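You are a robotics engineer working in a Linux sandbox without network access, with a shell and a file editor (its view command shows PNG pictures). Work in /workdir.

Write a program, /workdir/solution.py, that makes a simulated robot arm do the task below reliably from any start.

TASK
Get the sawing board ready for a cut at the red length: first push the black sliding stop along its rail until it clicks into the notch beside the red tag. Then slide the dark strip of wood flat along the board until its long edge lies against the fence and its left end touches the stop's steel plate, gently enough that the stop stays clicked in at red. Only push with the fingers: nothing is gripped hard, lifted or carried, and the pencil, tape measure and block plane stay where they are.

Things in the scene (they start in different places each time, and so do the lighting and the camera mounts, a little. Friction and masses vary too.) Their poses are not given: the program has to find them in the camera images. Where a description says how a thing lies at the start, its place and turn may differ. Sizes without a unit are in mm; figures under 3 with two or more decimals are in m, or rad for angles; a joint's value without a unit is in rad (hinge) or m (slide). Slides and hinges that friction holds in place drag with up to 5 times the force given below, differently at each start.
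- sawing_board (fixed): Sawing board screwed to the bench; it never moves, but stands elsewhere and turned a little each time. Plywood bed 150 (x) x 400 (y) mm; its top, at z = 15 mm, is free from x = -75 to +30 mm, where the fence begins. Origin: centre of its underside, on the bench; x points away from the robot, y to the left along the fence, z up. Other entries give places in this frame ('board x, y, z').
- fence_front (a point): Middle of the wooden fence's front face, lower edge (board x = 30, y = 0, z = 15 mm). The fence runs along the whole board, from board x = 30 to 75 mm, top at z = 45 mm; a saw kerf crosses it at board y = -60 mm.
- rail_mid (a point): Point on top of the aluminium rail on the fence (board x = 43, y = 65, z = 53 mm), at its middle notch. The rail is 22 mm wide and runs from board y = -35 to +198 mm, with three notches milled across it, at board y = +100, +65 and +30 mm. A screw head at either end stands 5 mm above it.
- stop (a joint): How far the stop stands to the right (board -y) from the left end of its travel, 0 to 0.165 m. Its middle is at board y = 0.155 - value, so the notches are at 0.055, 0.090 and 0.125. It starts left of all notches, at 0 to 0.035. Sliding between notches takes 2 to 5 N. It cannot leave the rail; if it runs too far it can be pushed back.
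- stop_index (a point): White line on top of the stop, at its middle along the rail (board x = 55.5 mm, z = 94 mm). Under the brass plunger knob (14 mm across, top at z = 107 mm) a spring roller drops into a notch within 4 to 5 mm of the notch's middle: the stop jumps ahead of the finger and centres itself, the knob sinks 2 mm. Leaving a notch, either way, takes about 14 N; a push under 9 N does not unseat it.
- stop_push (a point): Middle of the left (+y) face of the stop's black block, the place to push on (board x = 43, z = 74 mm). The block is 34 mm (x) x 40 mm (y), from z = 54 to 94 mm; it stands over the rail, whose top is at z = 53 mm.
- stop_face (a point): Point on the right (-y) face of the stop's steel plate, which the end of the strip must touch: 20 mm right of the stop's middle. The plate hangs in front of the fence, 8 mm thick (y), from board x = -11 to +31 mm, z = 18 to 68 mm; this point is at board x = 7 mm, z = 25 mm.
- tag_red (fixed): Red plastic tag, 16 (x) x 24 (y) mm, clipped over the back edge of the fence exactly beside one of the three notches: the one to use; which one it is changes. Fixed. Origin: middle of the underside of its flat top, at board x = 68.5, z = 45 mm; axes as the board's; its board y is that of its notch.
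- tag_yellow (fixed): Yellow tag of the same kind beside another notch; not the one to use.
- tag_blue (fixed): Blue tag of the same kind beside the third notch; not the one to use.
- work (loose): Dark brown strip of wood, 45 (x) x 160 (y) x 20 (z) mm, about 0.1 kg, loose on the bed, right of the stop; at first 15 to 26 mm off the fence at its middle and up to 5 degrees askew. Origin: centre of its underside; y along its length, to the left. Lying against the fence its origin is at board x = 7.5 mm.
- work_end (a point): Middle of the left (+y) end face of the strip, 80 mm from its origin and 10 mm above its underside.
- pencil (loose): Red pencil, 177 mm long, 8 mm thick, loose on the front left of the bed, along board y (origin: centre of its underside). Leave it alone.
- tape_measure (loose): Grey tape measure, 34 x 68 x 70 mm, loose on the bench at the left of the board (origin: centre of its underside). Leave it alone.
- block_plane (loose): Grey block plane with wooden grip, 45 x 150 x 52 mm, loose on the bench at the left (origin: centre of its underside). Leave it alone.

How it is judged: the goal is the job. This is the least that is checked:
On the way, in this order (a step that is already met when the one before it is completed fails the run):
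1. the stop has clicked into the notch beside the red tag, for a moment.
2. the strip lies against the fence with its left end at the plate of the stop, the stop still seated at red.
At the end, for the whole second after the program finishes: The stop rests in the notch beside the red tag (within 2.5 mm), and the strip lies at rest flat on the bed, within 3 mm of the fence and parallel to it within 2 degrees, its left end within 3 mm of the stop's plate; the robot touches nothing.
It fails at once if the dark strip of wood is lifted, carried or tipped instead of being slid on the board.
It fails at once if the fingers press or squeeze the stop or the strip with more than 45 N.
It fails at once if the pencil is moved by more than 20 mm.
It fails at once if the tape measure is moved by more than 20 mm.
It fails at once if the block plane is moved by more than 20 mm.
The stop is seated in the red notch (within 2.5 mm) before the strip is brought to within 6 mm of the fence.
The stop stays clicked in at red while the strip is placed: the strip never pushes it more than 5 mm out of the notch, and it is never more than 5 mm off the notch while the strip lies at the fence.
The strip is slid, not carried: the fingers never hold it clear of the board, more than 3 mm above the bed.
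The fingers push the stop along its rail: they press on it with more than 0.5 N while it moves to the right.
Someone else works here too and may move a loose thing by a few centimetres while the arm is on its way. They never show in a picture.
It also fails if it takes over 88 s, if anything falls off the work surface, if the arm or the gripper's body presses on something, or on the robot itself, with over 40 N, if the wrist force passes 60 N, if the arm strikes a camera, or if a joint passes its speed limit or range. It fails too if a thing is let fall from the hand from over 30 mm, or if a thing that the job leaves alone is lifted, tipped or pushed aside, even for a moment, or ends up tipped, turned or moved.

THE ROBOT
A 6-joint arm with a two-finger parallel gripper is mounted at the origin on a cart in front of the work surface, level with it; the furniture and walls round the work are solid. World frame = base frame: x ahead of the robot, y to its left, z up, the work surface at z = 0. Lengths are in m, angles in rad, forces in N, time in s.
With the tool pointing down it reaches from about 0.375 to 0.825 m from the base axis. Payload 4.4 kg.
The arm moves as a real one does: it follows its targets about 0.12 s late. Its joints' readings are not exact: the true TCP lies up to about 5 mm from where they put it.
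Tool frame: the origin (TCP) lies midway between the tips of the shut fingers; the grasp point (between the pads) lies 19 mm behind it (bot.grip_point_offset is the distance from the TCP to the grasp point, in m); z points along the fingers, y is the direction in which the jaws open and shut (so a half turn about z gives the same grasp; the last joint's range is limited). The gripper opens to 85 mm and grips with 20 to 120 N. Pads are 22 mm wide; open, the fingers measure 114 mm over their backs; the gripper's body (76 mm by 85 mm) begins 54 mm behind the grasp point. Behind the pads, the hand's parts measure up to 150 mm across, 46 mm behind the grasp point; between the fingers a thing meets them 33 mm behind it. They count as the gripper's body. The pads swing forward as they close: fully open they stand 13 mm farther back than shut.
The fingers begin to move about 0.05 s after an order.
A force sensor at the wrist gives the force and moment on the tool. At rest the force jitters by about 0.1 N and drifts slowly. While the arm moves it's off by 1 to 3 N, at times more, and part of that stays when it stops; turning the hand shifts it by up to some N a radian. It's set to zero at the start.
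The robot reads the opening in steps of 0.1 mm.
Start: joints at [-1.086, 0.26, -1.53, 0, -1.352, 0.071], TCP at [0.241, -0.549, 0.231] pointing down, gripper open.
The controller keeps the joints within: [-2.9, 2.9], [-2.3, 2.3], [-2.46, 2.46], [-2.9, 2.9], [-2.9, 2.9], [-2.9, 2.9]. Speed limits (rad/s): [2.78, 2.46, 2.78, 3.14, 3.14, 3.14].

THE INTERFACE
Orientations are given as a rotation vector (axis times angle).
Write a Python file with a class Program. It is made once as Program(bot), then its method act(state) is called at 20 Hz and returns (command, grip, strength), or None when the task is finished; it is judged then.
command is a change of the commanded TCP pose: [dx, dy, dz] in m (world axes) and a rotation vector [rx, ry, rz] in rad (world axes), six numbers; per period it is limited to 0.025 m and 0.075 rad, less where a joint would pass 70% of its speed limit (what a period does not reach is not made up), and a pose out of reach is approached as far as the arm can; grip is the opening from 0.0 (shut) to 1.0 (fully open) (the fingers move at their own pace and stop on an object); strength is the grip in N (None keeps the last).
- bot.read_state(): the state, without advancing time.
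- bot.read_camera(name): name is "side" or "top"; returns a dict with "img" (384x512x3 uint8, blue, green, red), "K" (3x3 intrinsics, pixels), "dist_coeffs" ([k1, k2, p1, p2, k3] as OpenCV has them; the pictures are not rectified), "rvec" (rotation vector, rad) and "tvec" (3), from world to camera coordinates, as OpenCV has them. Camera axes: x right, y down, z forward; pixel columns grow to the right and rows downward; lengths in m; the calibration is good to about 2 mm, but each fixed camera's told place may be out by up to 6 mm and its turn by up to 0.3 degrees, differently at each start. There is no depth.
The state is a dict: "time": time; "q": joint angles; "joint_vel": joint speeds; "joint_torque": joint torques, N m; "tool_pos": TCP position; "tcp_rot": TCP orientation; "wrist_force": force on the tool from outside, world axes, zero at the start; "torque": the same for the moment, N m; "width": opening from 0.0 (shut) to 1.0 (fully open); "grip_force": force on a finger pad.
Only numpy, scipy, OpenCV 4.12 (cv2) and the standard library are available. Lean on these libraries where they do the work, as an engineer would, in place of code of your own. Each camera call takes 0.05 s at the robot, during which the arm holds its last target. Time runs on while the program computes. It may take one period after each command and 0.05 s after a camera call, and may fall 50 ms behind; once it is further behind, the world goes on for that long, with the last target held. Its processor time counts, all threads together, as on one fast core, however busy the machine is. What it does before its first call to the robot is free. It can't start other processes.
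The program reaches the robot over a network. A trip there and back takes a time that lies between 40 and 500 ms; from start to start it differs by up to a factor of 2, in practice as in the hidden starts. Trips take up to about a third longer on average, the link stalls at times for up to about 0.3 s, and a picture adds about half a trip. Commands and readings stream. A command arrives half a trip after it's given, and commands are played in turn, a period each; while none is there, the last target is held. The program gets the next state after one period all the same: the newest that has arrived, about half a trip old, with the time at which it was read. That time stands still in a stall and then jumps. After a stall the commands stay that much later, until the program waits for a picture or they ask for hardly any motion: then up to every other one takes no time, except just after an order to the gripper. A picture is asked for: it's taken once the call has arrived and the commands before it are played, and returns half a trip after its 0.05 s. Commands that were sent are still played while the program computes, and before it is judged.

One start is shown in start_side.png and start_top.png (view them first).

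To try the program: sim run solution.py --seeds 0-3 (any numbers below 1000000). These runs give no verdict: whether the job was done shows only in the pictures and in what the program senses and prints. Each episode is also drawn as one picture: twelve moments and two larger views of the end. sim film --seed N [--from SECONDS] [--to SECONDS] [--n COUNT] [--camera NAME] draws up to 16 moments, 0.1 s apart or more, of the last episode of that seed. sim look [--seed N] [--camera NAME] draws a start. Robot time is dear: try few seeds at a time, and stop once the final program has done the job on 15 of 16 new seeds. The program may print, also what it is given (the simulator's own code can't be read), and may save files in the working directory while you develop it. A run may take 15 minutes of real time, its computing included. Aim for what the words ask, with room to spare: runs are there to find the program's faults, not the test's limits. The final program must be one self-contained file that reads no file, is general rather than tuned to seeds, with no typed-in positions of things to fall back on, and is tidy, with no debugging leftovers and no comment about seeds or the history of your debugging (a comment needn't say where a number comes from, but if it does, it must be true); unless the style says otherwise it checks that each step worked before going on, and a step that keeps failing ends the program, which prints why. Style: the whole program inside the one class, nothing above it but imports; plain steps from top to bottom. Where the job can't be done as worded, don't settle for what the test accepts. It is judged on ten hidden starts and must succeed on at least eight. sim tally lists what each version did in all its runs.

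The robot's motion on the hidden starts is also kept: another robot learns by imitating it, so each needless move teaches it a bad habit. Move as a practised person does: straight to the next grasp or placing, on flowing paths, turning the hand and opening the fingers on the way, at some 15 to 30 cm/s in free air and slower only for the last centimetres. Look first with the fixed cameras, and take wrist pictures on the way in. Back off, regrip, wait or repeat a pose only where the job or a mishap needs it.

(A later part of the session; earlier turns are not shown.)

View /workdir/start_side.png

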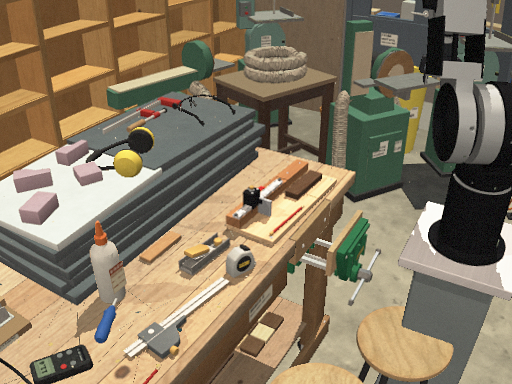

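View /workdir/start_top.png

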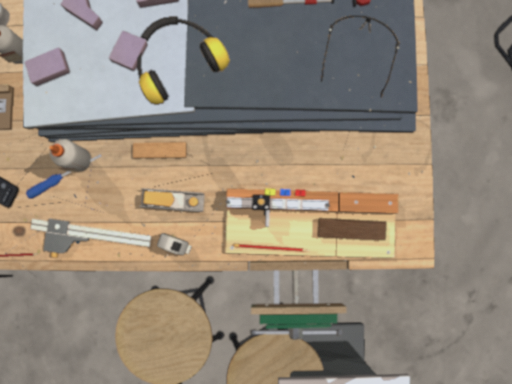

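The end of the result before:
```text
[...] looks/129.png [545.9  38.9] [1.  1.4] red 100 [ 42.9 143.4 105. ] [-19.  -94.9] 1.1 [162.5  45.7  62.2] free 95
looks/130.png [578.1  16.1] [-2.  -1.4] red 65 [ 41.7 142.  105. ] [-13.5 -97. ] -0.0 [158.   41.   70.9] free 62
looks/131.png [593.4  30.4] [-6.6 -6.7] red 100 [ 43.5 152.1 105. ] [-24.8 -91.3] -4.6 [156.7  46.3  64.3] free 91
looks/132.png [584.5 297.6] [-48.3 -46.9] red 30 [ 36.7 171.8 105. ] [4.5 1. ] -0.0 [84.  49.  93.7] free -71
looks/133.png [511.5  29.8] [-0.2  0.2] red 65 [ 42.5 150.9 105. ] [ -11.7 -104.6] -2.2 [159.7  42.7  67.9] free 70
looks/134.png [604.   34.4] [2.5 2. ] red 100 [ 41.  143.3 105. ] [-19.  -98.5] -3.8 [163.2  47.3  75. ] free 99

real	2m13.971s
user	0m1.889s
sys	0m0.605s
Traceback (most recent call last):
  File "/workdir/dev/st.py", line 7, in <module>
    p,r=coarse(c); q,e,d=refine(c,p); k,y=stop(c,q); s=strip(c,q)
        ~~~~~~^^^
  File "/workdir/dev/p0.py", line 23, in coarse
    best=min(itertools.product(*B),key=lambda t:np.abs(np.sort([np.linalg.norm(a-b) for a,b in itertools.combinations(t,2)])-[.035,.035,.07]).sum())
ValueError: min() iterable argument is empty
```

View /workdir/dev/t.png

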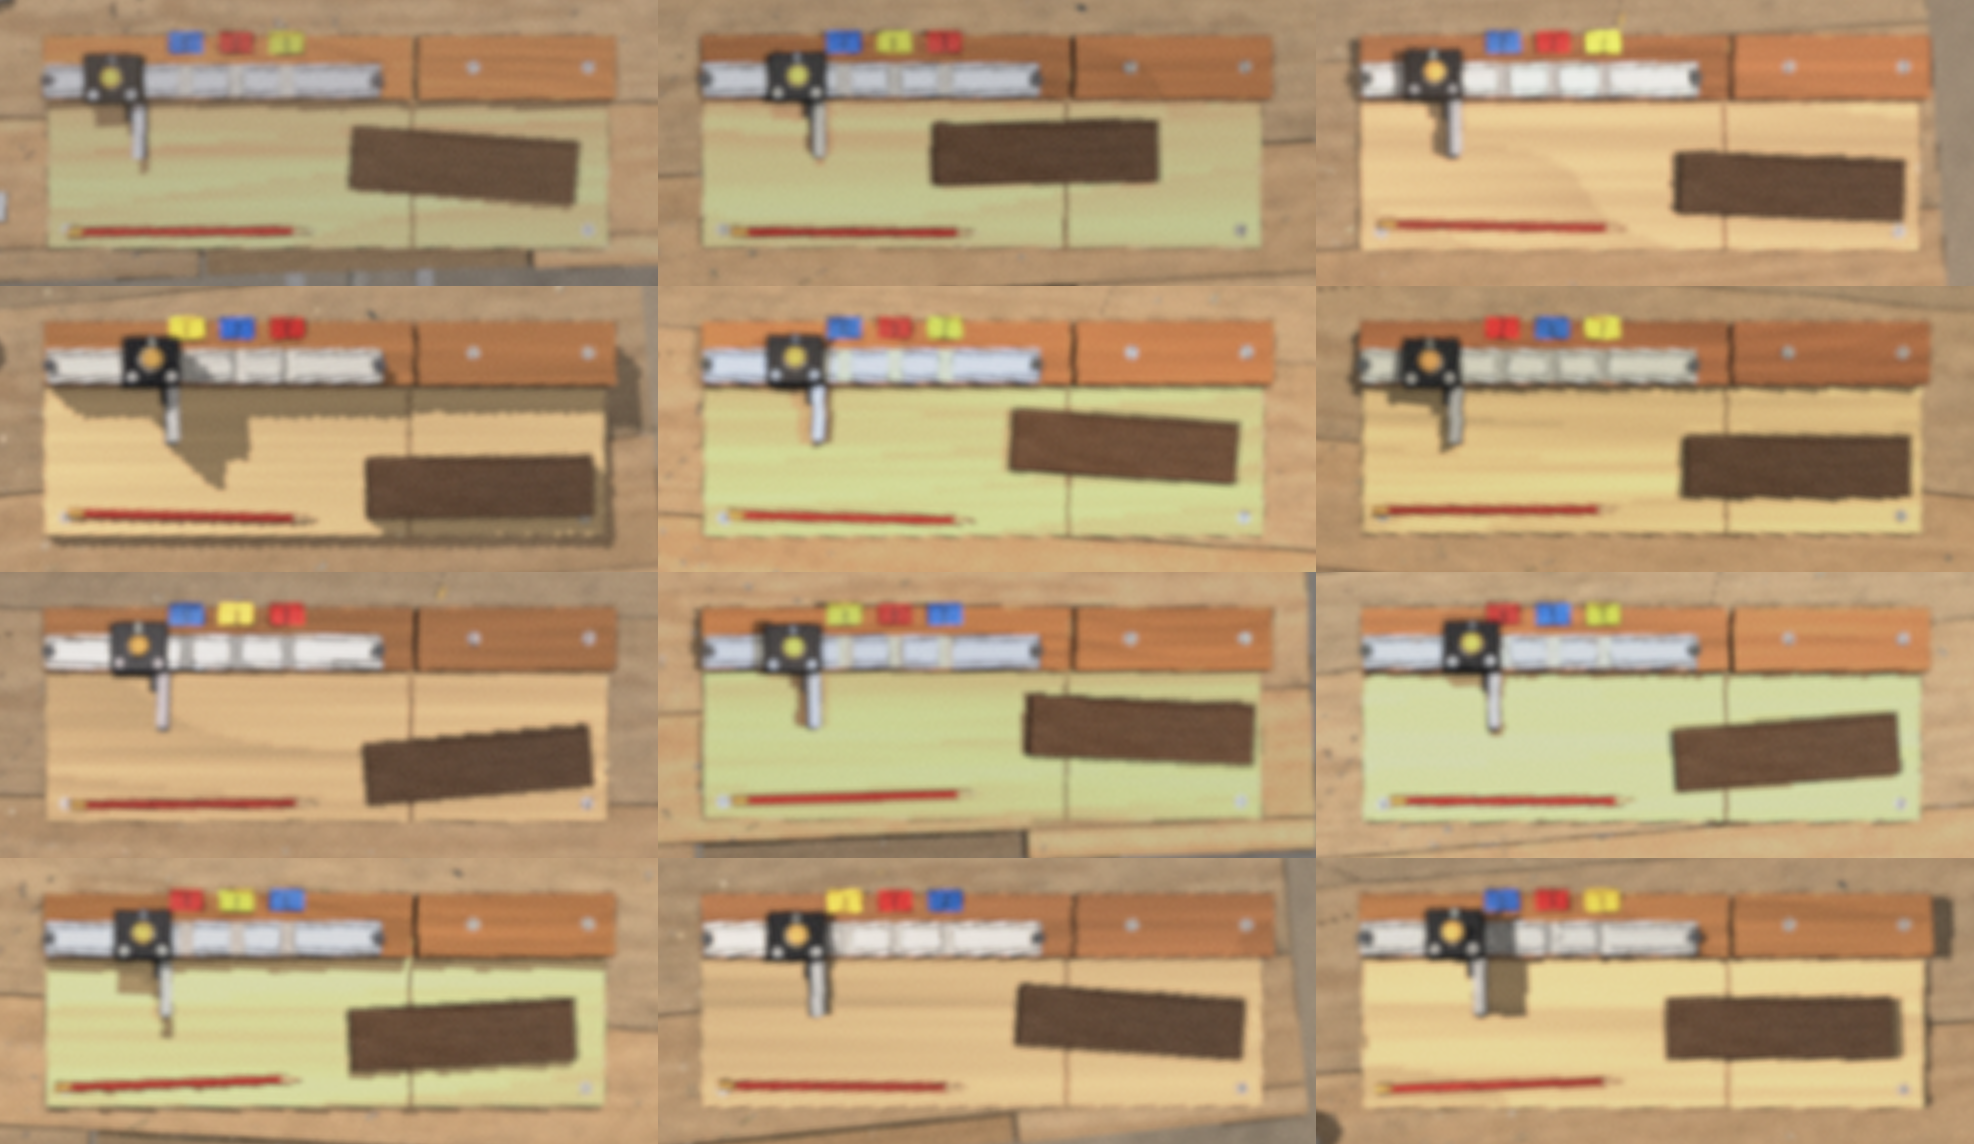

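```bash
cd /workdir; python3 -c "
import cv2,numpy as np
T=[cv2.resize(cv2.imread('looks/%d.png'%s)[150:300,170:440],None,fx=2.4,fy=2.4,interpolation=cv2.INTER_CUBIC) for s in (106,110,111,128,132,135,125,117,123)]
cv2.imwrite('dev/t.png',np.vstack([np.hstack(T[i:i+3]) for i in range(0,9,3)]))"
```

View /workdir/dev/t.png

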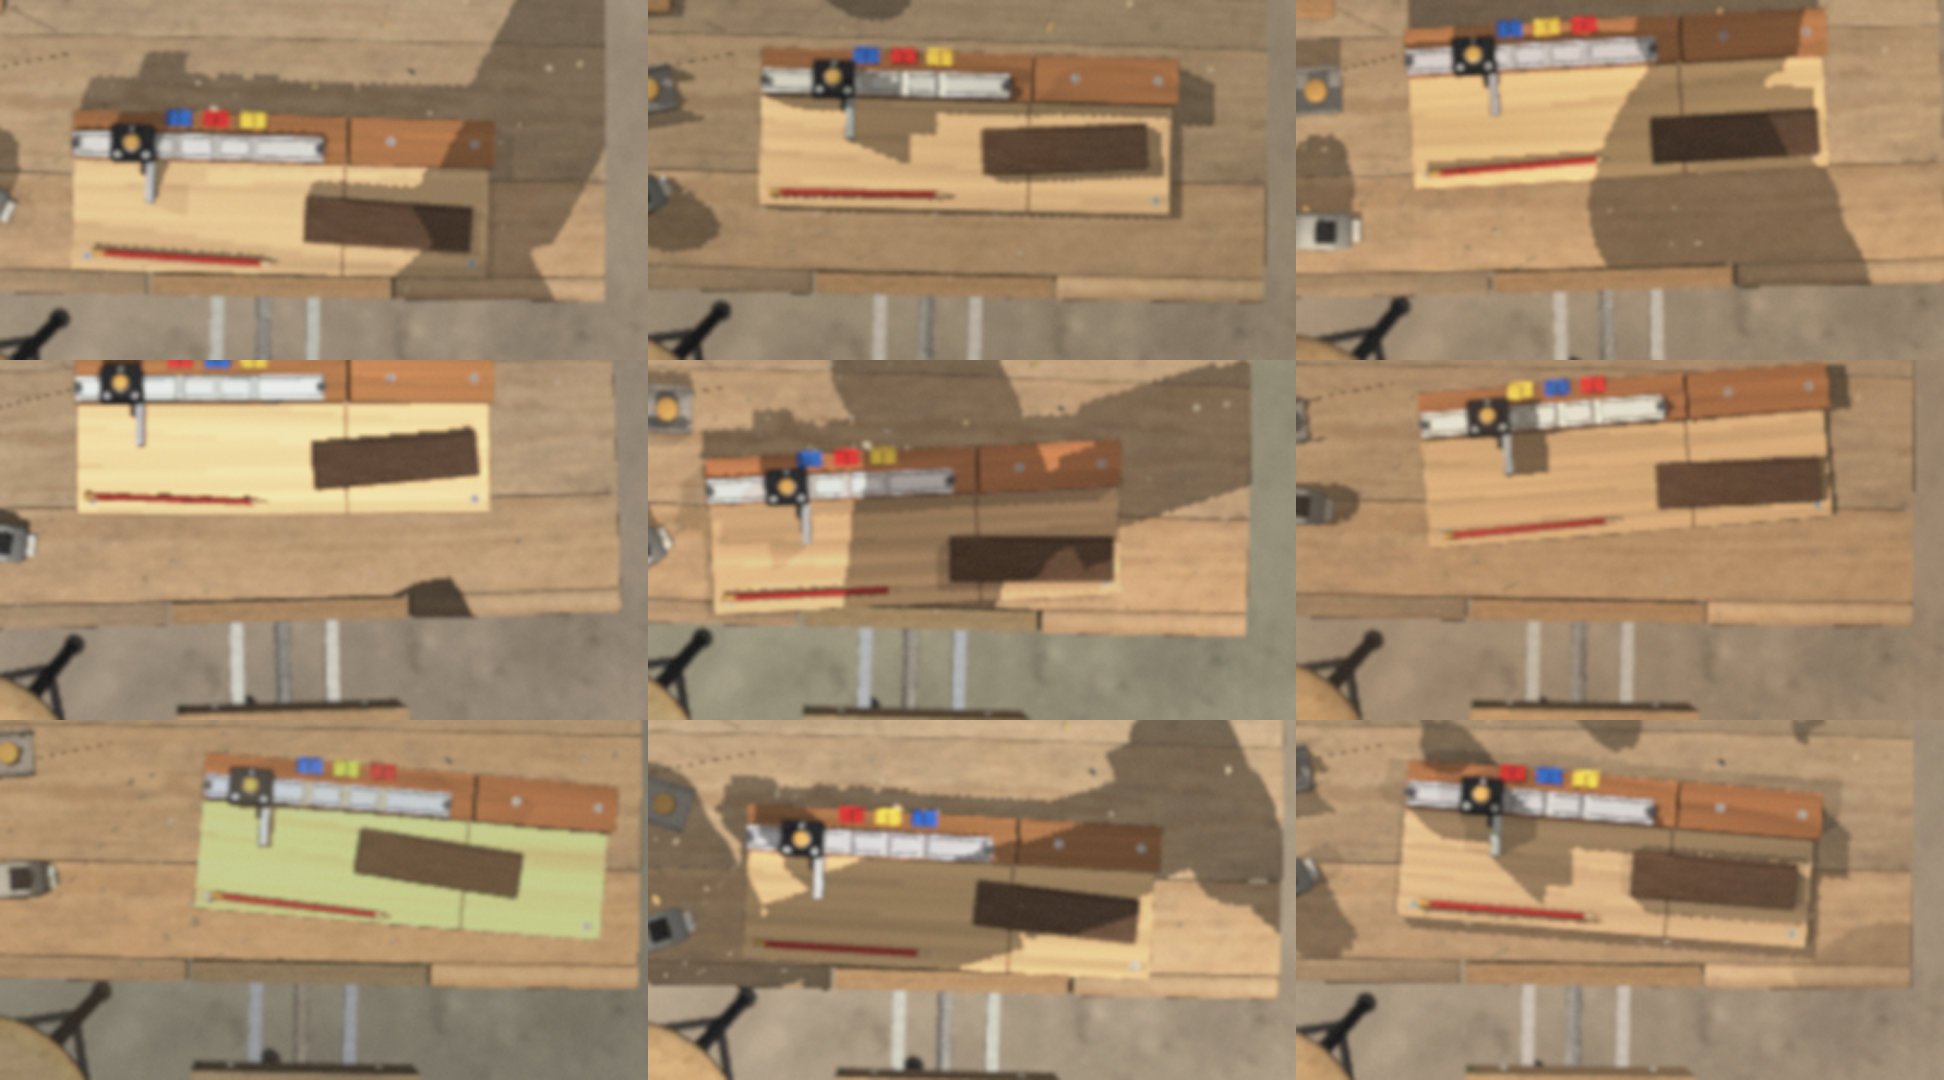

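```bash
cd /workdir; cat > dev/vis.py <<'E'
import cv2
import numpy as np
from scipy.ndimage import gaussian_filter1d, uniform_filter1d, map_coordinates
from scipy.optimize import least_squares, minimize

class Vision:
    NOTCHES = np.array([0.100, 0.065, 0.030])
    @staticmethod
    def place(pose, points):
        c, s = np.cos(pose[2]), np.sin(pose[2])
        return np.asarray(points) @ np.array([[c, s, 0], [-s, c, 0], [0, 0, 1]]) + [pose[0], pose[1], 0]

    def plan_view(self, cam, pose, xs, ys, z):
        grid = np.stack(np.broadcast_arrays(xs[:, None], ys[None, :], z), -1)
        p = self.place(pose, grid) @ cv2.Rodrigues(cam["rvec"])[0].T + cam["tvec"]
        uv = cv2.projectPoints(p.reshape(-1, 3), np.zeros(3), np.zeros(3), cam["K"], cam["dist_coeffs"])[0]
        uv = uv.reshape(len(xs), len(ys), 2).astype(np.float32)
        img = cv2.remap(cam["img"].astype(np.float32), uv, None, cv2.INTER_LINEAR, borderMode=cv2.BORDER_REPLICATE)
        return np.log(img + 8)

    def find_board(self, cam):
        cell = 0.003
        xs, ys = np.arange(0.35, 0.85, cell), np.arange(-0.45, 0.55, cell)
        view = self.plan_view(cam, (0, 0, 0), xs, ys, 0.049)
        warmth = np.clip(view[..., 2] - view[..., 0], -0.1, 1.1)
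        u, v = np.meshgrid(np.arange(-20, 21) * cell, np.arange(-72, 73) * cell, indexing="ij")
        best = (-1,)
        for turn in np.radians(np.arange(-14, 15, 2)):
            x, y = 0.0525 + u * np.cos(turn) + v * np.sin(turn), v * np.cos(turn) - u * np.sin(turn)
            model = ((abs(x - 0.0525) < 0.0225) & (abs(y) < 0.2)).astype(np.float32)
            model[(abs(x - 0.043) < 0.011) & (y > -0.035) & (y < 0.198)] = -1
            _, score, _, (j, i) = cv2.minMaxLoc(cv2.matchTemplate(warmth, model, cv2.TM_CCOEFF_NORMED))
            best = max(best, (score, xs[i + 20], ys[j + 72], turn))
        self.dbg=[best[0]]
        pose = np.append(self.place(best[1:], [-0.0525, 0, 0])[:2], best[3])
        for _ in range(2):
            xs, ys = np.arange(0.066, 0.084, 0.0005), np.r_[-0.19:-0.07:0.004, -0.05:0.01:0.004, 0.12:0.195:0.004]
            view = self.plan_view(cam, pose, xs, ys, 0.045)
            edge = xs[gaussian_filter1d(view[..., 2] - view[..., 1], 3, axis=0, order=1, mode="nearest").argmin(0)]
            fit = least_squares(lambda a: 0.075 + a[0] - a[1] * ys - edge, [0, 0], loss="soft_l1", f_scale=3e-4)
            shift, turn = fit.x
            pose = np.append(self.place(pose, [shift, -0.075 * turn, 0])[:2], pose[2] + turn)
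        self.dbg.append(np.median(abs(fit.fun))*1e3)
        xs, ys = np.arange(0.065, 0.0731, 0.002), np.arange(0.0, 0.1301, 0.0005)
        blue, green, red = self.plan_view(cam, pose, xs, ys, 0.047).mean(0).T
        found = []
        for tint in (red - green, blue - red):
            peak = ys[uniform_filter1d(tint, 40).argmax()]
            weight = np.maximum(tint - (tint.max() + np.median(tint)) / 2, 0) * (abs(ys - peak) < 0.016)
            found.append(np.average(ys, weights=weight))
        notches = self.NOTCHES[abs(self.NOTCHES[:, None] - found).argmin(0)]
        self.dbg+=list((found-notches)*1e3)
        pose[:2] = self.place(pose, [0, np.mean(found - notches), 0])[:2]
        return pose, notches[0]

    def find_stop(self, cam):
        xs, ys = np.arange(0.028, 0.0581, 0.001), np.arange(-0.03, 0.19, 0.001)
        view = self.plan_view(cam, self.board, xs, ys, 0.094)
        y = ys[uniform_filter1d(np.percentile(view[..., 2], 20, axis=0), 40).argmin()]
        xs, ys = np.arange(0.033, 0.0531, 0.001), y + np.arange(-0.013, 0.0131, 0.001)
        view = np.exp(self.plan_view(cam, self.board, xs, ys, 0.105))
        brass = view[..., 2] - view[..., 0]
        self.dbg=[brass.max(),y*1e3]
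        return np.average(ys, weights=np.maximum(brass - brass.max() / 2, 0).sum(0))

    def find_strip(self, cam):
        cell = 0.002
        xs, ys = np.arange(-0.13, 0.08, cell), np.arange(-0.28, 0.16, cell)
        view = self.plan_view(cam, self.board, xs, ys, 0.035)[..., 1]
        slope = np.dstack(np.gradient(view))
        slope /= np.hypot(np.linalg.norm(slope, axis=2, keepdims=True), 0.08)
        eye = -cv2.Rodrigues(cam["rvec"])[0].T @ cam["tvec"]
        eye = self.place((0, 0, -self.board[2]), eye - [*self.board[:2], 0])
        along, across = np.linspace(-0.076, 0.076, 60), np.linspace(-0.019, 0.019, 25)
        rim = np.array([(s * 0.0225, t, 0, s, 0, 0) for s in (-1, 1) for t in along]
                       + [(t, s * 0.08, 0, 0, s, 0) for s in (-1, 1) for t in across])
        def outline(pose):
            points, normals = self.place(pose, rim[:, :3])[:, :2], self.place((0, 0, pose[2]), rim[:, 3:])[:, :2]
            sight = eye[:2] - points
            facing = (sight * normals).sum(1, keepdims=True) > 0
            points = points + facing * sight * 0.02 / (eye[2] - 0.015)
            return (points - [xs[0], ys[0]]) / cell, normals
        def fit(pose):
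            at, normals = outline(pose)
            return sum(map_coordinates(slope[..., k], at.T, order=1) * normals[:, k] for k in (0, 1))
        best = (-1,)
        mid = np.array([-0.02, -0.08])
        for turn in np.radians(np.arange(-30, 31, 2.5)):
            at, normals = outline((*mid, turn))
            at = np.rint(at).astype(int)
            corner = at.min(0)
            model = np.zeros((*(np.ptp(at, axis=0) + 1), 2), np.float32)
            np.add.at(model, tuple((at - corner).T), normals)
            _, score, _, (j, i) = cv2.minMaxLoc(cv2.matchTemplate(slope, model, cv2.TM_CCORR))
            best = max(best, (score, *(mid + ([i, j] - corner) * cell), turn))
        start = np.array(best[1:])
        r = minimize(lambda p: -fit(p).mean(), start, method="Nelder-Mead",
                     options=dict(initial_simplex=start + np.vstack([np.zeros(3), np.diag([0.001, 0.001, 0.02])]), xatol=2e-4, fatol=1e-3))
        self.dbg=[-r.fun]
        return r.x
E
cat > dev/st.py <<'E'
import sys,time; sys.path.insert(0,'dev')
from p0 import *
from vis import Vision
V=Vision()
cams=[pickle.load(open(f,'rb'))['top'] for f in sorted(glob.glob('data/g*.pkl'))]
cams+=[dict(cams[4],img=cv2.imread(f)) for f in sorted(glob.glob('looks/*.png'))]
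T=[]
np.set_printoptions(precision=2)
for n,c in enumerate(cams):
    t0=time.time();q,r=V.find_board(c); d1=np.array(V.dbg); V.board=q; t1=time.time(); k=V.find_stop(c); d2=np.array(V.dbg); s=V.find_strip(c);t2=time.time()
    print(n+88,(q[:2]*1e3).round(),np.degrees(q[2]).round(2),d1,'red',r*1e3,'stop %.1f'%(k*1e3),d2.round(),(s[:2]*1e3).round(1),np.degrees(s[2]).round(1),np.array(V.dbg),'free %.0f'%((r-.1-s[1])*1e3),'%.2f %.2f'%(t1-t0,t2-t1))
    im=view(c,q,0.035,s=0.0014)
    P=V.place(s,[[.0225,.08,0],[.0225,-.08,0],[-.0225,-.08,0],[-.0225,.08,0]])
    cv2.polylines(im,[(np.c_[.23-P[:,1],.1-P[:,0]]/.0014*16).astype(np.int32)],True,(0,255,0),1,cv2.LINE_AA,4)
    cv2.circle(im,(int((.23-r)/.0014),8),3,(0,0,255),-1)
    T.append(im)
cv2.imwrite('dev/t.png',np.vstack([np.hstack(T[i:i+6]) for i in range(0,72,6)]))
E
OMP_NUM_THREADS=1 python3 dev/st.py
```

View /workdir/dev/t.png

```text
88 [504. 134.] -1.29 [0.78 0.02 0.5  0.75] red 65.0 stop 148.4 [ 85. 147.] [-15.8 -95.1] -4.1 [0.92] free 60 0.05 0.06
89 [541.  54.] -2.97 [0.77 0.07 0.59 0.87] red 30.0 stop 133.3 [ 88. 135.] [ -6.4 -42.1] 1.0 [0.95] free -28 0.03 0.06
90 [585.  -0.] -4.1 [ 0.76  0.01 -0.93 -1.37] red 65.0 stop 149.6 [127. 152.] [ -29.8 -103.3] -2.3 [0.94] free 68 0.03 0.06
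91 [544.  18.] -5.38 [0.76 0.02 1.35 1.43] red 30.0 stop 126.5 [119. 126.] [ -40.4 -107.7] 0.9 [0.9] free 38 0.03 0.06
92 [597.  81.] 3.12 [ 0.74  0.02 -0.58 -0.12] red 65.0 stop 134.4 [110. 134.] [-11.2 -97.4] -3.7 [0.94] free 62 0.03 0.06
93 [550. 121.] 5.14 [0.74 0.02 0.19 0.21] red 100.0 stop 147.7 [127. 149.] [ -26.5 -107.7] -0.0 [0.95] free 108 0.04 0.06
94 [587.  79.] 0.97 [0.71 0.02 1.49 1.37] red 30.0 stop 132.5 [127. 132.] [ -34.6 -105.7] 5.1 [0.94] free 36 0.03 0.06
95 [515.  22.] -2.63 [0.77 0.47 1.19 1.31] red 65.0 stop 137.3 [ 91. 140.] [ -10.  -108.9] -2.5 [0.94] free 74 0.04 0.06
96 [603.  63.] -5.14 [ 0.78  0.04 -1.5  -1.36] red 100.0 stop 122.2 [103. 123.] [ -25.1 -100.1] 4.6 [0.94] free 100 0.04 0.06
97 [541.  69.] 2.99 [0.76 0.48 0.45 0.71] red 100.0 stop 130.5 [109. 131.] [-24.1 -94.8] 3.1 [0.94] free 95 0.05 0.06
98 [517.  10.] -5.9 [0.75 0.04 1.54 1.54] red 65.0 stop 136.3 [125. 136.] [ -14.5 -102.8] -3.7 [0.94] free 68 0.03 0.06
99 [564. 127.] -4.72 [ 0.76  0.01 -0.4  -0.66] red 65.0 stop 131.6 [126. 129.] [-18.5 -97.2] -0.0 [0.94] free 62 0.03 0.06
100 [566.  99.] -7.33 [ 0.75  0.02 -0.21 -0.12] red 65.0 stop 137.0 [101. 136.] [ -10.1 -108.2] 4.8 [0.91] free 73 0.03 0.05
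101 [488.  99.] -1.74 [ 0.77  0.02 -0.98 -1.95] red 30.0 stop 141.6 [118. 143.] [ -10.  -100.2] -1.3 [0.93] free 30 0.03 0.06
102 [592. -30.] -2.19 [0.76 0.05 1.07 1.05] red 65.0 stop 136.6 [121. 136.] [ -41.8 -108.2] 0.9 [0.94] free 73 0.04 0.06
103 [568.  57.] 2.62 [0.76 0.44 2.49 2.3 ] red 100.0 stop 123.0 [103. 123.] [ -15.7 -106.4] 3.4 [0.94] free 106 0.03 0.06
104 [546.  96.] -5.3 [0.74 0.1  4.24 4.68] red 65.0 stop 149.1 [127. 148.] [-13.1 -97.9] -2.5 [0.95] free 63 0.04 0.06
105 [606.  40.] 0.25 [0.78 0.03 0.89 0.89] red 30.0 stop 138.3 [108. 138.] [-11.8 -94.8] 1.0 [0.94] free 25 0.04 0.06
106 [495. 118.] -3.07 [0.75 0.49 4.24 4.41] red 65.0 stop 142.3 [118. 141.] [ -26.8 -103.9] -3.0 [0.92] free 69 0.03 0.06
107 [541.  31.] 2.14 [0.76 0.05 0.56 0.15] red 100.0 stop 145.9 [101. 145.] [-17.7 -93.5] 4.5 [0.93] free 93 0.03 0.06
108 [510.  91.] -4.67 [0.72 0.11 4.02 3.38] red 100.0 stop 132.6 [117. 130.] [ -29.7 -111.3] -4.2 [0.94] free 111 0.04 0.06
109 [603.  26.] -4.53 [0.7  0.02 1.96 0.57] red 100.0 stop 152.0 [121. 152.] [ -14.3 -100.7] -4.0 [0.95] free 101 0.04 0.06
110 [554.  79.] -3.04 [0.71 0.02 4.01 4.59] red 65.0 stop 131.6 [113. 130.] [-14.6 -94.7] 3.3 [0.91] free 60 0.04 0.06
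111 [588.  77.] 1.43 [0.69 0.45 2.04 3.48] red 30.0 stop 136.4 [126. 136.] [ -43.8 -112.3] 0.5 [0.94] free 42 0.03 0.06
112 [585.   3.] -6.26 [0.76 0.   0.23 0.12] red 65.0 stop 122.7 [119. 121.] [ -27.7 -105.9] -2.9 [0.94] free 71 0.03 0.06
113 [516.  88.] -2.01 [ 0.8   0.01 -0.54 -0.7 ] red 30.0 stop 126.4 [ 86. 126.] [-30.2 -99.7] -3.2 [0.91] free 30 0.03 0.06
114 [593. -20.] 0.15 [0.75 0.04 1.63 1.44] red 65.0 stop 123.3 [ 93. 124.] [-19.5 -99.8] -0.9 [0.94] free 65 0.03 0.06
115 [516.  38.] 2.06 [0.8  0.01 0.86 1.33] red 30.0 stop 127.0 [ 89. 127.] [ -22.2 -100.9] -1.1 [0.94] free 31 0.04 0.06
116 [509.  74.] 2.06 [0.76 0.06 3.55 3.88] red 30.0 stop 134.5 [107. 136.] [-20.5 -98.3] -3.0 [0.92] free 28 0.03 0.06
117 [514.  97.] -4.7 [0.71 0.52 2.9  3.22] red 100.0 stop 144.7 [129. 145.] [ -12.4 -103.2] -3.9 [0.92] free 103 0.03 0.06
118 [546.  22.] -5.81 [ 0.79  0.08 -0.95 -1.5 ] red 30.0 stop 133.7 [104. 134.] [ -8.8 -96.4] 3.4 [0.94] free 26 0.03 0.05
119 [576. 130.] -4.16 [0.77 0.02 0.35 0.02] red 100.0 stop 148.8 [116. 147.] [-15.5 -91. ] -4.3 [0.94] free 91 0.03 0.05
120 [592.  90.] 0.6 [0.76 0.4  0.73 0.61] red 65.0 stop 152.0 [ 97. 153.] [ -24.2 -100.3] -3.4 [0.94] free 65 0.03 0.06
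121 [623.  46.] -0.48 [0.66 0.02 2.02 1.05] red 30.0 stop 144.3 [ 94. 143.] [ -10.3 -107.6] -1.6 [0.88] free 38 0.04 0.06
122 [556.  29.] -3.57 [0.74 0.04 1.34 2.1 ] red 30.0 stop 152.5 [109. 152.] [ -26.7 -107.4] -1.7 [0.93] free 37 0.04 0.06
123 [551.  84.] -6.24 [0.74 0.02 0.7  0.97] red 100.0 stop 128.0 [128. 126.] [ -17.  -103.7] -1.1 [0.8] free 104 0.04 0.06
124 [518. -24.] 1.87 [0.77 0.03 1.05 1.62] red 30.0 stop 133.3 [128. 134.] [ -41.2 -111.7] -2.4 [0.94] free 42 0.03 0.06
125 [555.  -5.] -6.25 [0.76 0.06 0.98 1.82] red 30.0 stop 157.6 [ 97. 157.] [-11.7 -33.3] -4.4 [0.93] free -37 0.03 0.05
126 [610.  94.] 4.73 [0.76 0.07 2.4  2.01] red 65.0 stop 130.7 [120. 130.] [ -22.9 -108.8] 4.8 [0.95] free 74 0.03 0.06
127 [627.  18.] 3.26 [0.71 0.02 2.98 3.27] red 65.0 stop 142.8 [109. 143.] [-14.4 -95.1] 0.3 [0.94] free 60 0.03 0.06
128 [613. 111.] -1.34 [0.76 0.08 2.81 2.  ] red 100.0 stop 154.7 [126. 155.] [ -25.7 -107.3] 4.5 [0.96] free 107 0.04 0.06
129 [546.  39.] 1.42 [0.73 0.01 1.6  1.38] red 100.0 stop 142.9 [115. 146.] [-18.5 -97.7] 1.0 [0.94] free 98 0.04 0.07
130 [578.  16.] -1.45 [ 0.79  0.01  0.24 -0.56] red 65.0 stop 142.1 [ 96. 144.] [-12.6 -99.6] -0.1 [0.94] free 65 0.04 0.06
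131 [593.  30.] -6.71 [ 0.75  0.01 -0.65  0.16] red 100.0 stop 152.2 [102. 153.] [-23.7 -92.9] -4.7 [0.92] free 93 0.04 0.06
132 [521. 129.] 1.13 [0.7  0.5  0.54 0.7 ] red 65.0 stop 121.4 [129. 122.] [ -35.3 -108.9] -3.0 [0.91] free 74 0.04 0.06
133 [511.  30.] 0.24 [ 0.76  0.02 -0.13 -0.02] red 65.0 stop 151.1 [107. 153.] [ -12.  -107.1] -2.5 [0.93] free 72 0.03 0.06
134 [604.  34.] 2.15 [0.76 0.46 2.76 3.03] red 100.0 stop 143.7 [118. 144.] [-18.7 -99.6] -4.7 [0.94] free 100 0.03 0.06
135 [588.  65.] 2.9 [0.72 0.03 2.38 2.21] red 30.0 stop 133.8 [129. 132.] [ -33.4 -106.1] -2.0 [0.89] free 36 0.03 0.06
136 [605.  92.] -4.64 [ 0.78  0.04 -0.15  0.11] red 65.0 stop 132.3 [ 99. 132.] [-15.4 -89.9] -4.1 [0.93] free 55 0.04 0.06
137 [513.  31.] 0.88 [0.75 0.05 1.78 2.68] red 30.0 stop 146.7 [ 97. 146.] [-20.7 -99. ] 4.0 [0.95] free 29 0.04 0.06
138 [548.  15.] 3.05 [0.74 0.03 0.29 0.42] red 65.0 stop 126.5 [120. 128.] [-15.7 -99.1] 4.9 [0.92] free 64 0.04 0.06
139 [534.  71.] -7.96 [0.76 0.01 1.05 1.12] red 30.0 stop 153.0 [118. 151.] [-11.3 -96.2] -2.3 [0.93] free 26 0.04 0.06
140 [532.  26.] -5.41 [0.75 0.48 3.53 2.48] red 100.0 stop 151.7 [106. 152.] [ -17.2 -114. ] -0.0 [0.88] free 114 0.03 0.06
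141 [567.  31.] -5.69 [0.73 0.48 1.22 1.78] red 30.0 stop 150.1 [111. 151.] [  -8.  -106.9] 4.4 [0.88] free 37 0.03 0.06
142 [537.  51.] 2.91 [0.75 0.07 3.88 3.16] red 100.0 stop 153.5 [108. 153.] [-14.9 -89.4] 3.3 [0.92] free 89 0.04 0.06
143 [614.  68.] 0.83 [ 0.69  0.41 -0.24 -0.48] red 30.0 stop 141.4 [121. 139.] [-13.6 -98.4] 2.5 [0.91] free 28 0.04 0.06
144 [612.  77.] -5.5 [0.78 0.02 0.26 0.71] red 30.0 stop 151.2 [107. 151.] [-13.5 -94.2] -0.8 [0.93] free 24 0.04 0.06
145 [558.  56.] -6.45 [ 0.78  0.02 -1.23 -1.29] red 65.0 stop 148.0 [ 96. 149.] [-23.2 -95.9] 1.9 [0.94] free 61 0.04 0.06
146 [519. -11.] -1.88 [ 0.74  0.03 -0.23 -0.67] red 30.0 stop 132.3 [114. 136.] [-24.2 -85.2] 0.3 [0.86] free 15 0.04 0.07
147 [613.  48.] 0.05 [ 0.73  0.04 -0.45 -0.26] red 30.0 stop 123.0 [106. 125.] [-19.9 -88.3] -1.2 [0.95] free 18 0.04 0.07
148 [523. 100.] 0.13 [0.72 0.01 1.5  1.36] red 30.0 stop 123.1 [125. 122.] [ -15.9 -104.9] 4.2 [0.94] free 35 0.04 0.06
149 [535.  56.] -0.44 [0.75 0.04 2.65 2.54] red 100.0 stop 125.4 [118. 125.] [ -42.2 -108.2] -1.3 [0.94] free 108 0.04 0.06
150 [557.  38.] -3.35 [0.78 0.45 2.28 2.98] red 30.0 stop 136.7 [ 95. 136.] [ -27.2 -110.1] -2.4 [0.95] free 40 0.03 0.06
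151 [595.  90.] 0.59 [0.71 0.49 3.13 3.93] red 65.0 stop 156.5 [118. 155.] [-13.5 -97.1] -5.4 [0.91] free 62 0.03 0.06
152 [582.  56.] -2.45 [0.8  0.01 2.53 3.35] red 30.0 stop 127.1 [102. 127.] [ -38.3 -108.4] 3.0 [0.95] free 38 0.04 0.06
153 [539.  39.] 1.78 [0.72 0.06 1.63 2.08] red 30.0 stop 152.7 [117. 155.] [-11.4 -99.9] -3.1 [0.94] free 30 0.04 0.06
154 [532.  13.] -6.0 [0.74 0.47 0.84 1.31] red 30.0 stop 132.8 [ 94. 134.] [-21.  -97.2] 4.7 [0.92] free 27 0.04 0.06
155 [584.  87.] -1.71 [0.79 0.43 1.79 1.47] red 65.0 stop 152.3 [ 82. 153.] [ -38.3 -101.7] 2.0 [0.95] free 67 0.04 0.06
156 [581.  18.] -6.45 [ 0.71  0.04 -0.22  0.47] red 65.0 stop 141.7 [115. 140.] [ -31.8 -101.7] -1.6 [0.92] free 67 0.04 0.06
157 [555.   1.] -5.41 [ 0.74  0.02 -0.97 -0.68] red 100.0 stop 127.0 [118. 128.] [-16.5 -92. ] 0.0 [0.94] free 92 0.04 0.06
158 [550. 125.] -1.88 [0.74 0.01 0.36 0.7 ] red 100.0 stop 129.5 [116. 130.] [-10.  -73.9] -4.0 [0.93] free 74 0.03 0.06
159 [519.   3.] -2.71 [0.77 0.02 0.08 0.16] red 65.0 stop 123.5 [119. 126.] [ -10.5 -109.7] 2.5 [0.94] free 75 0.04 0.06
```

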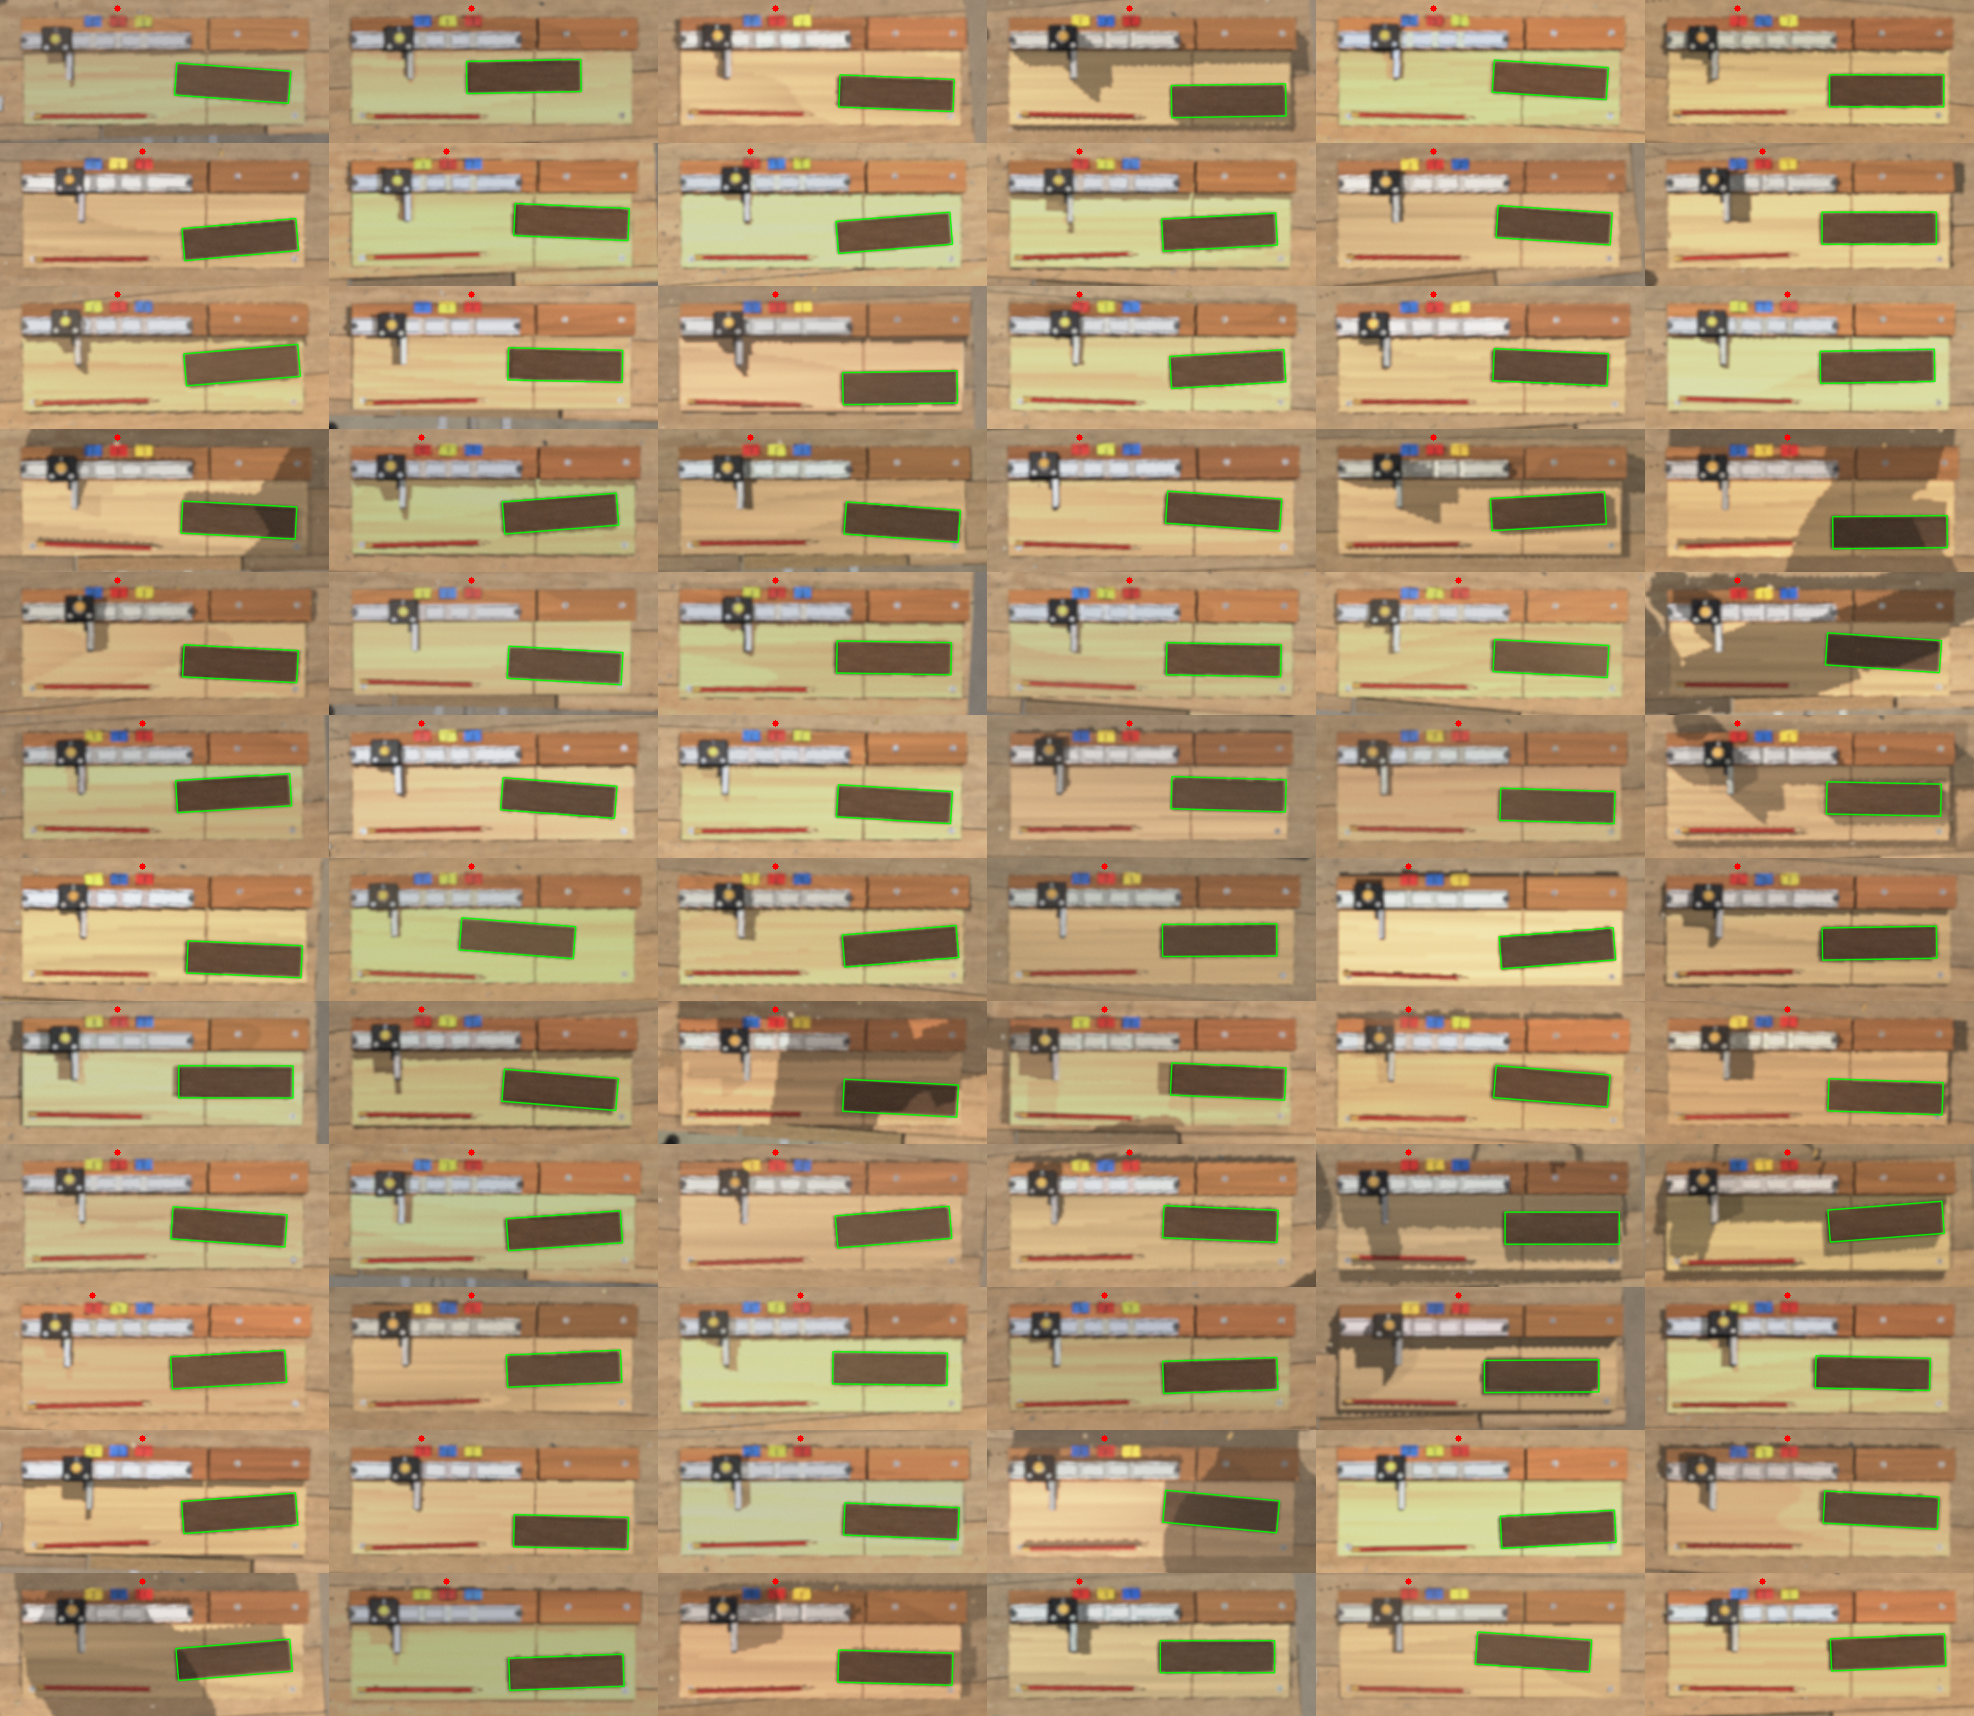

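```bash
cd /workdir; mkdir -p logs; cat > dev/exp.py <<'E'
import sys; sys.path.insert(0,'/workdir/dev')
import numpy as np, cv2, pickle
from vis import Vision
from scipy.interpolate import BSpline
from scipy.spatial.transform import Rotation
class Program(Vision):
    def __init__(s,bot):
        s.bot=bot; s.steps=s.run(); s.log=[]; s.pics=[]; s.phase='start'; s.grip=1.0
    def act(s,state):
        s.state=state
        c=next(s.steps,None)
        if c is None:
            pickle.dump(dict(log=s.log,pics=s.pics,board=s.board,red=s.red,stop=s.stop0),open('/workdir/logs/%s.pkl'%s.key,'wb'))
            return None
        s.log.append((s.phase,state,s.pos.copy(),s.yaw))
        return c,s.grip,40
    def tob(s,p): return s.place((0,0,-s.board[2]),p-np.array([*s.board[:2],0]))
    def step(s,pos,yaw=None):
        yaw=s.yaw if yaw is None else yaw
        d=s.place((0,0,s.board[2]),pos-s.pos); r=yaw-s.yaw
        s.pos=np.array(pos,float); s.yaw=yaw
        return np.r_[d,0,0,r]
    def glide(s,pts,yaw=None,v=0.28,v1=0.0):
        P=np.vstack([s.pos,pts]); k=min(3,len(P)-1)
        t=np.r_[[0]*k,np.linspace(0,1,len(P)-k+1),[1]*k]
        path=BSpline(t,P,k)(np.linspace(0,1,400))
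        L=np.r_[0,np.cumsum(np.linalg.norm(np.diff(path,axis=0),axis=1))]
        y0=s.yaw; yaw=y0 if yaw is None else yaw
        d=0;u=0
        while d<L[-1]:
            u=min(v,u+0.5*.05,np.sqrt(v1**2+2*.35*(L[-1]-d))); d=min(d+u*.05,L[-1]); f=min(1,d/L[-1]/.85)
            yield s.step(np.array([np.interp(d,L,c) for c in path.T]),y0+(yaw-y0)*f*f*(3-2*f))
    def wait(s,n):
        for _ in range(n): yield s.step(s.pos)
    def pic(s,name):
        s.pics.append((name,s.bot.read_camera('top'),s.bot.read_camera('side'),s.bot.read_state()))
        return s.pics[-1][1]
    def F(s): return s.place((0,0,-s.board[2]),s.state['wrist_force'])
    def run(s):
        cam=s.pic('start'); s.key='%08d'%int(abs(cam['tvec'][0])*1e8)
        s.board,s.red=s.find_board(cam); s.stop0=s.find_stop(cam); st=s.find_strip(cam)
        print(s.key,s.board,s.red,s.stop0,st)
        s.pos=s.tob(s.state['tool_pos']); R=Rotation.from_rotvec(s.state['tcp_rot']).as_matrix()
        s.yaw=np.arctan2(R[1,0],R[0,0])-s.board[2]
        s.grip=0; s.phase='go'
        y=s.stop0+0.02+0.008+0.02
        yield from s.glide([[0.02,y-.15,.17],[.043,y+.005,.15],[.043,y,.11],[.043,y,.07]],0)
        yield from s.wait(6); s.pic('atstop')
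        s.phase='stop'
        while s.pos[1]>s.red+0.028 and np.linalg.norm(s.F())<35:
            yield s.step(s.pos+[0,-0.00075,0])
        yield from s.wait(10); s.pic('pushed')
        s.phase='over'; s.grip=1
        s.grip=0
        yield from s.glide([s.pos+[0,.01,.01],s.pos+[-.01,.01,.07]])
        s.grip=1; cam=s.pic('up')
        phi=np.radians(10)
        yield from s.glide([[st[0]-.05,st[1]-.05,.10]],phi)
        cam=s.pic('hover'); print('stop',s.find_stop(cam)); st2=s.find_strip(cam); print(st2,s.dbg)
        yield from s.glide([[st[0]-.0225-.0035-.014,st[1]-.08+.04-.012,.06],[st[0]-.0225-.0035-.014,st[1]-.08+.04-.012,.012]],phi,v=.1)
        yield from s.wait(6); cam=s.pic('down'); f0=s.F(); s.phase='fence'
        while s.pos[0]<0 and (s.F()-f0)[0]>-8:
            yield s.step(s.pos+[0.001 if s.pos[0]<-.032 else .0003,0,0])
        yield from s.wait(10); s.pic('fence'); s.phase='back'
        while (s.F()-f0)[0]<-3:
            yield s.step(s.pos+[-.0001,0,0])
        yield from s.wait(6); s.phase='slide'
        yend=s.red-.18+.04
        while s.pos[1]<yend+.015 and (s.F()-f0)[1]>-6:
            yield s.step(s.pos+[0,0.002 if s.pos[1]<yend-.012 else .0002,0])
        yield from s.wait(10); s.pic('plate'); s.phase='off'
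        yield from s.glide([s.pos+[-.006,-.006,0],s.pos+[-.01,-.01,.03],s.pos+[-.02,-.06,.12]])
        yield from s.wait(6); cam=s.pic('end'); print('stop',s.find_stop(cam),s.find_strip(cam),s.dbg)
E
sim run dev/exp.py --seeds 0-1
cat > dev/plot.py <<'E'
import sys,pickle,numpy as np,cv2
sys.path.insert(0,'dev')
from vis import Vision
def load(f):
    d=pickle.load(open(f,'rb')); b=d['board']; V=Vision
    L=d['log']; d['ph']=np.array([l[0] for l in L]); d['t']=np.array([l[1]['time'] for l in L])
    d['p']=V.place((0,0,-b[2]),np.array([l[1]['tool_pos'] for l in L])-[*b[:2],0])*1e3
    d['F']=V.place((0,0,-b[2]),np.array([l[1]['wrist_force'] for l in L])); d['c']=np.array([l[2] for l in L])*1e3
    return d
E
python3 -c "import matplotlib; print(matplotlib.__version__)"
```

```text
seed 0: ran (35.68 s, 0.26 s of it while the program computed)
  peaks (forces smoothed over 0.04 s; joint_speed as a share of its limit): {'wrist_N': 29.64, 'joint_speed': 0.25}
  printed:
    21147277 [ 0.51737845  0.00983851 -0.10291233] 0.065 0.13626744385307818 [-0.0145281  -0.10281266 -0.06448079]
    stop 0.060052188951928674
    [-0.01183234 -0.10076382 -0.02694842] [np.float64(0.6369080446616773)]
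    stop 0.06547166007108517 [ 0.00550234 -0.02479644 -0.05696551] [np.float64(0.6619222116953648)]
seed 1: ran (34.28 s, 0.24 s of it while the program computed)
  peaks (forces smoothed over 0.04 s; joint_speed as a share of its limit): {'wrist_N': 27.97, 'joint_speed': 0.23}
  printed:
    20566234 [0.5499516  0.12106897 0.08964911] 0.1 0.14765957000593127 [-0.02648737 -0.10765983 -0.00011951]
    stop 0.09988596928639287
    [ 5.33862664e-02 -1.19830750e-01  4.63535157e-05] [np.float64(0.701402473405711)]
    stop 0.09987253514489691 [ 0.00966536 -0.00425293  0.02436261] [np.float64(0.5993348929529158)]
seed 0 drawn, picture: /workdir/pics/film_17_0.png
seed 1 drawn, picture: /workdir/pics/film_17_1.png
2 run
Traceback (most recent call last):
  File "<string>", line 1, in <module>
    import matplotlib; print(matplotlib.__version__)
    ^^^^^^^^^^^^^^^^^
ModuleNotFoundError: No module named 'matplotlib'
```

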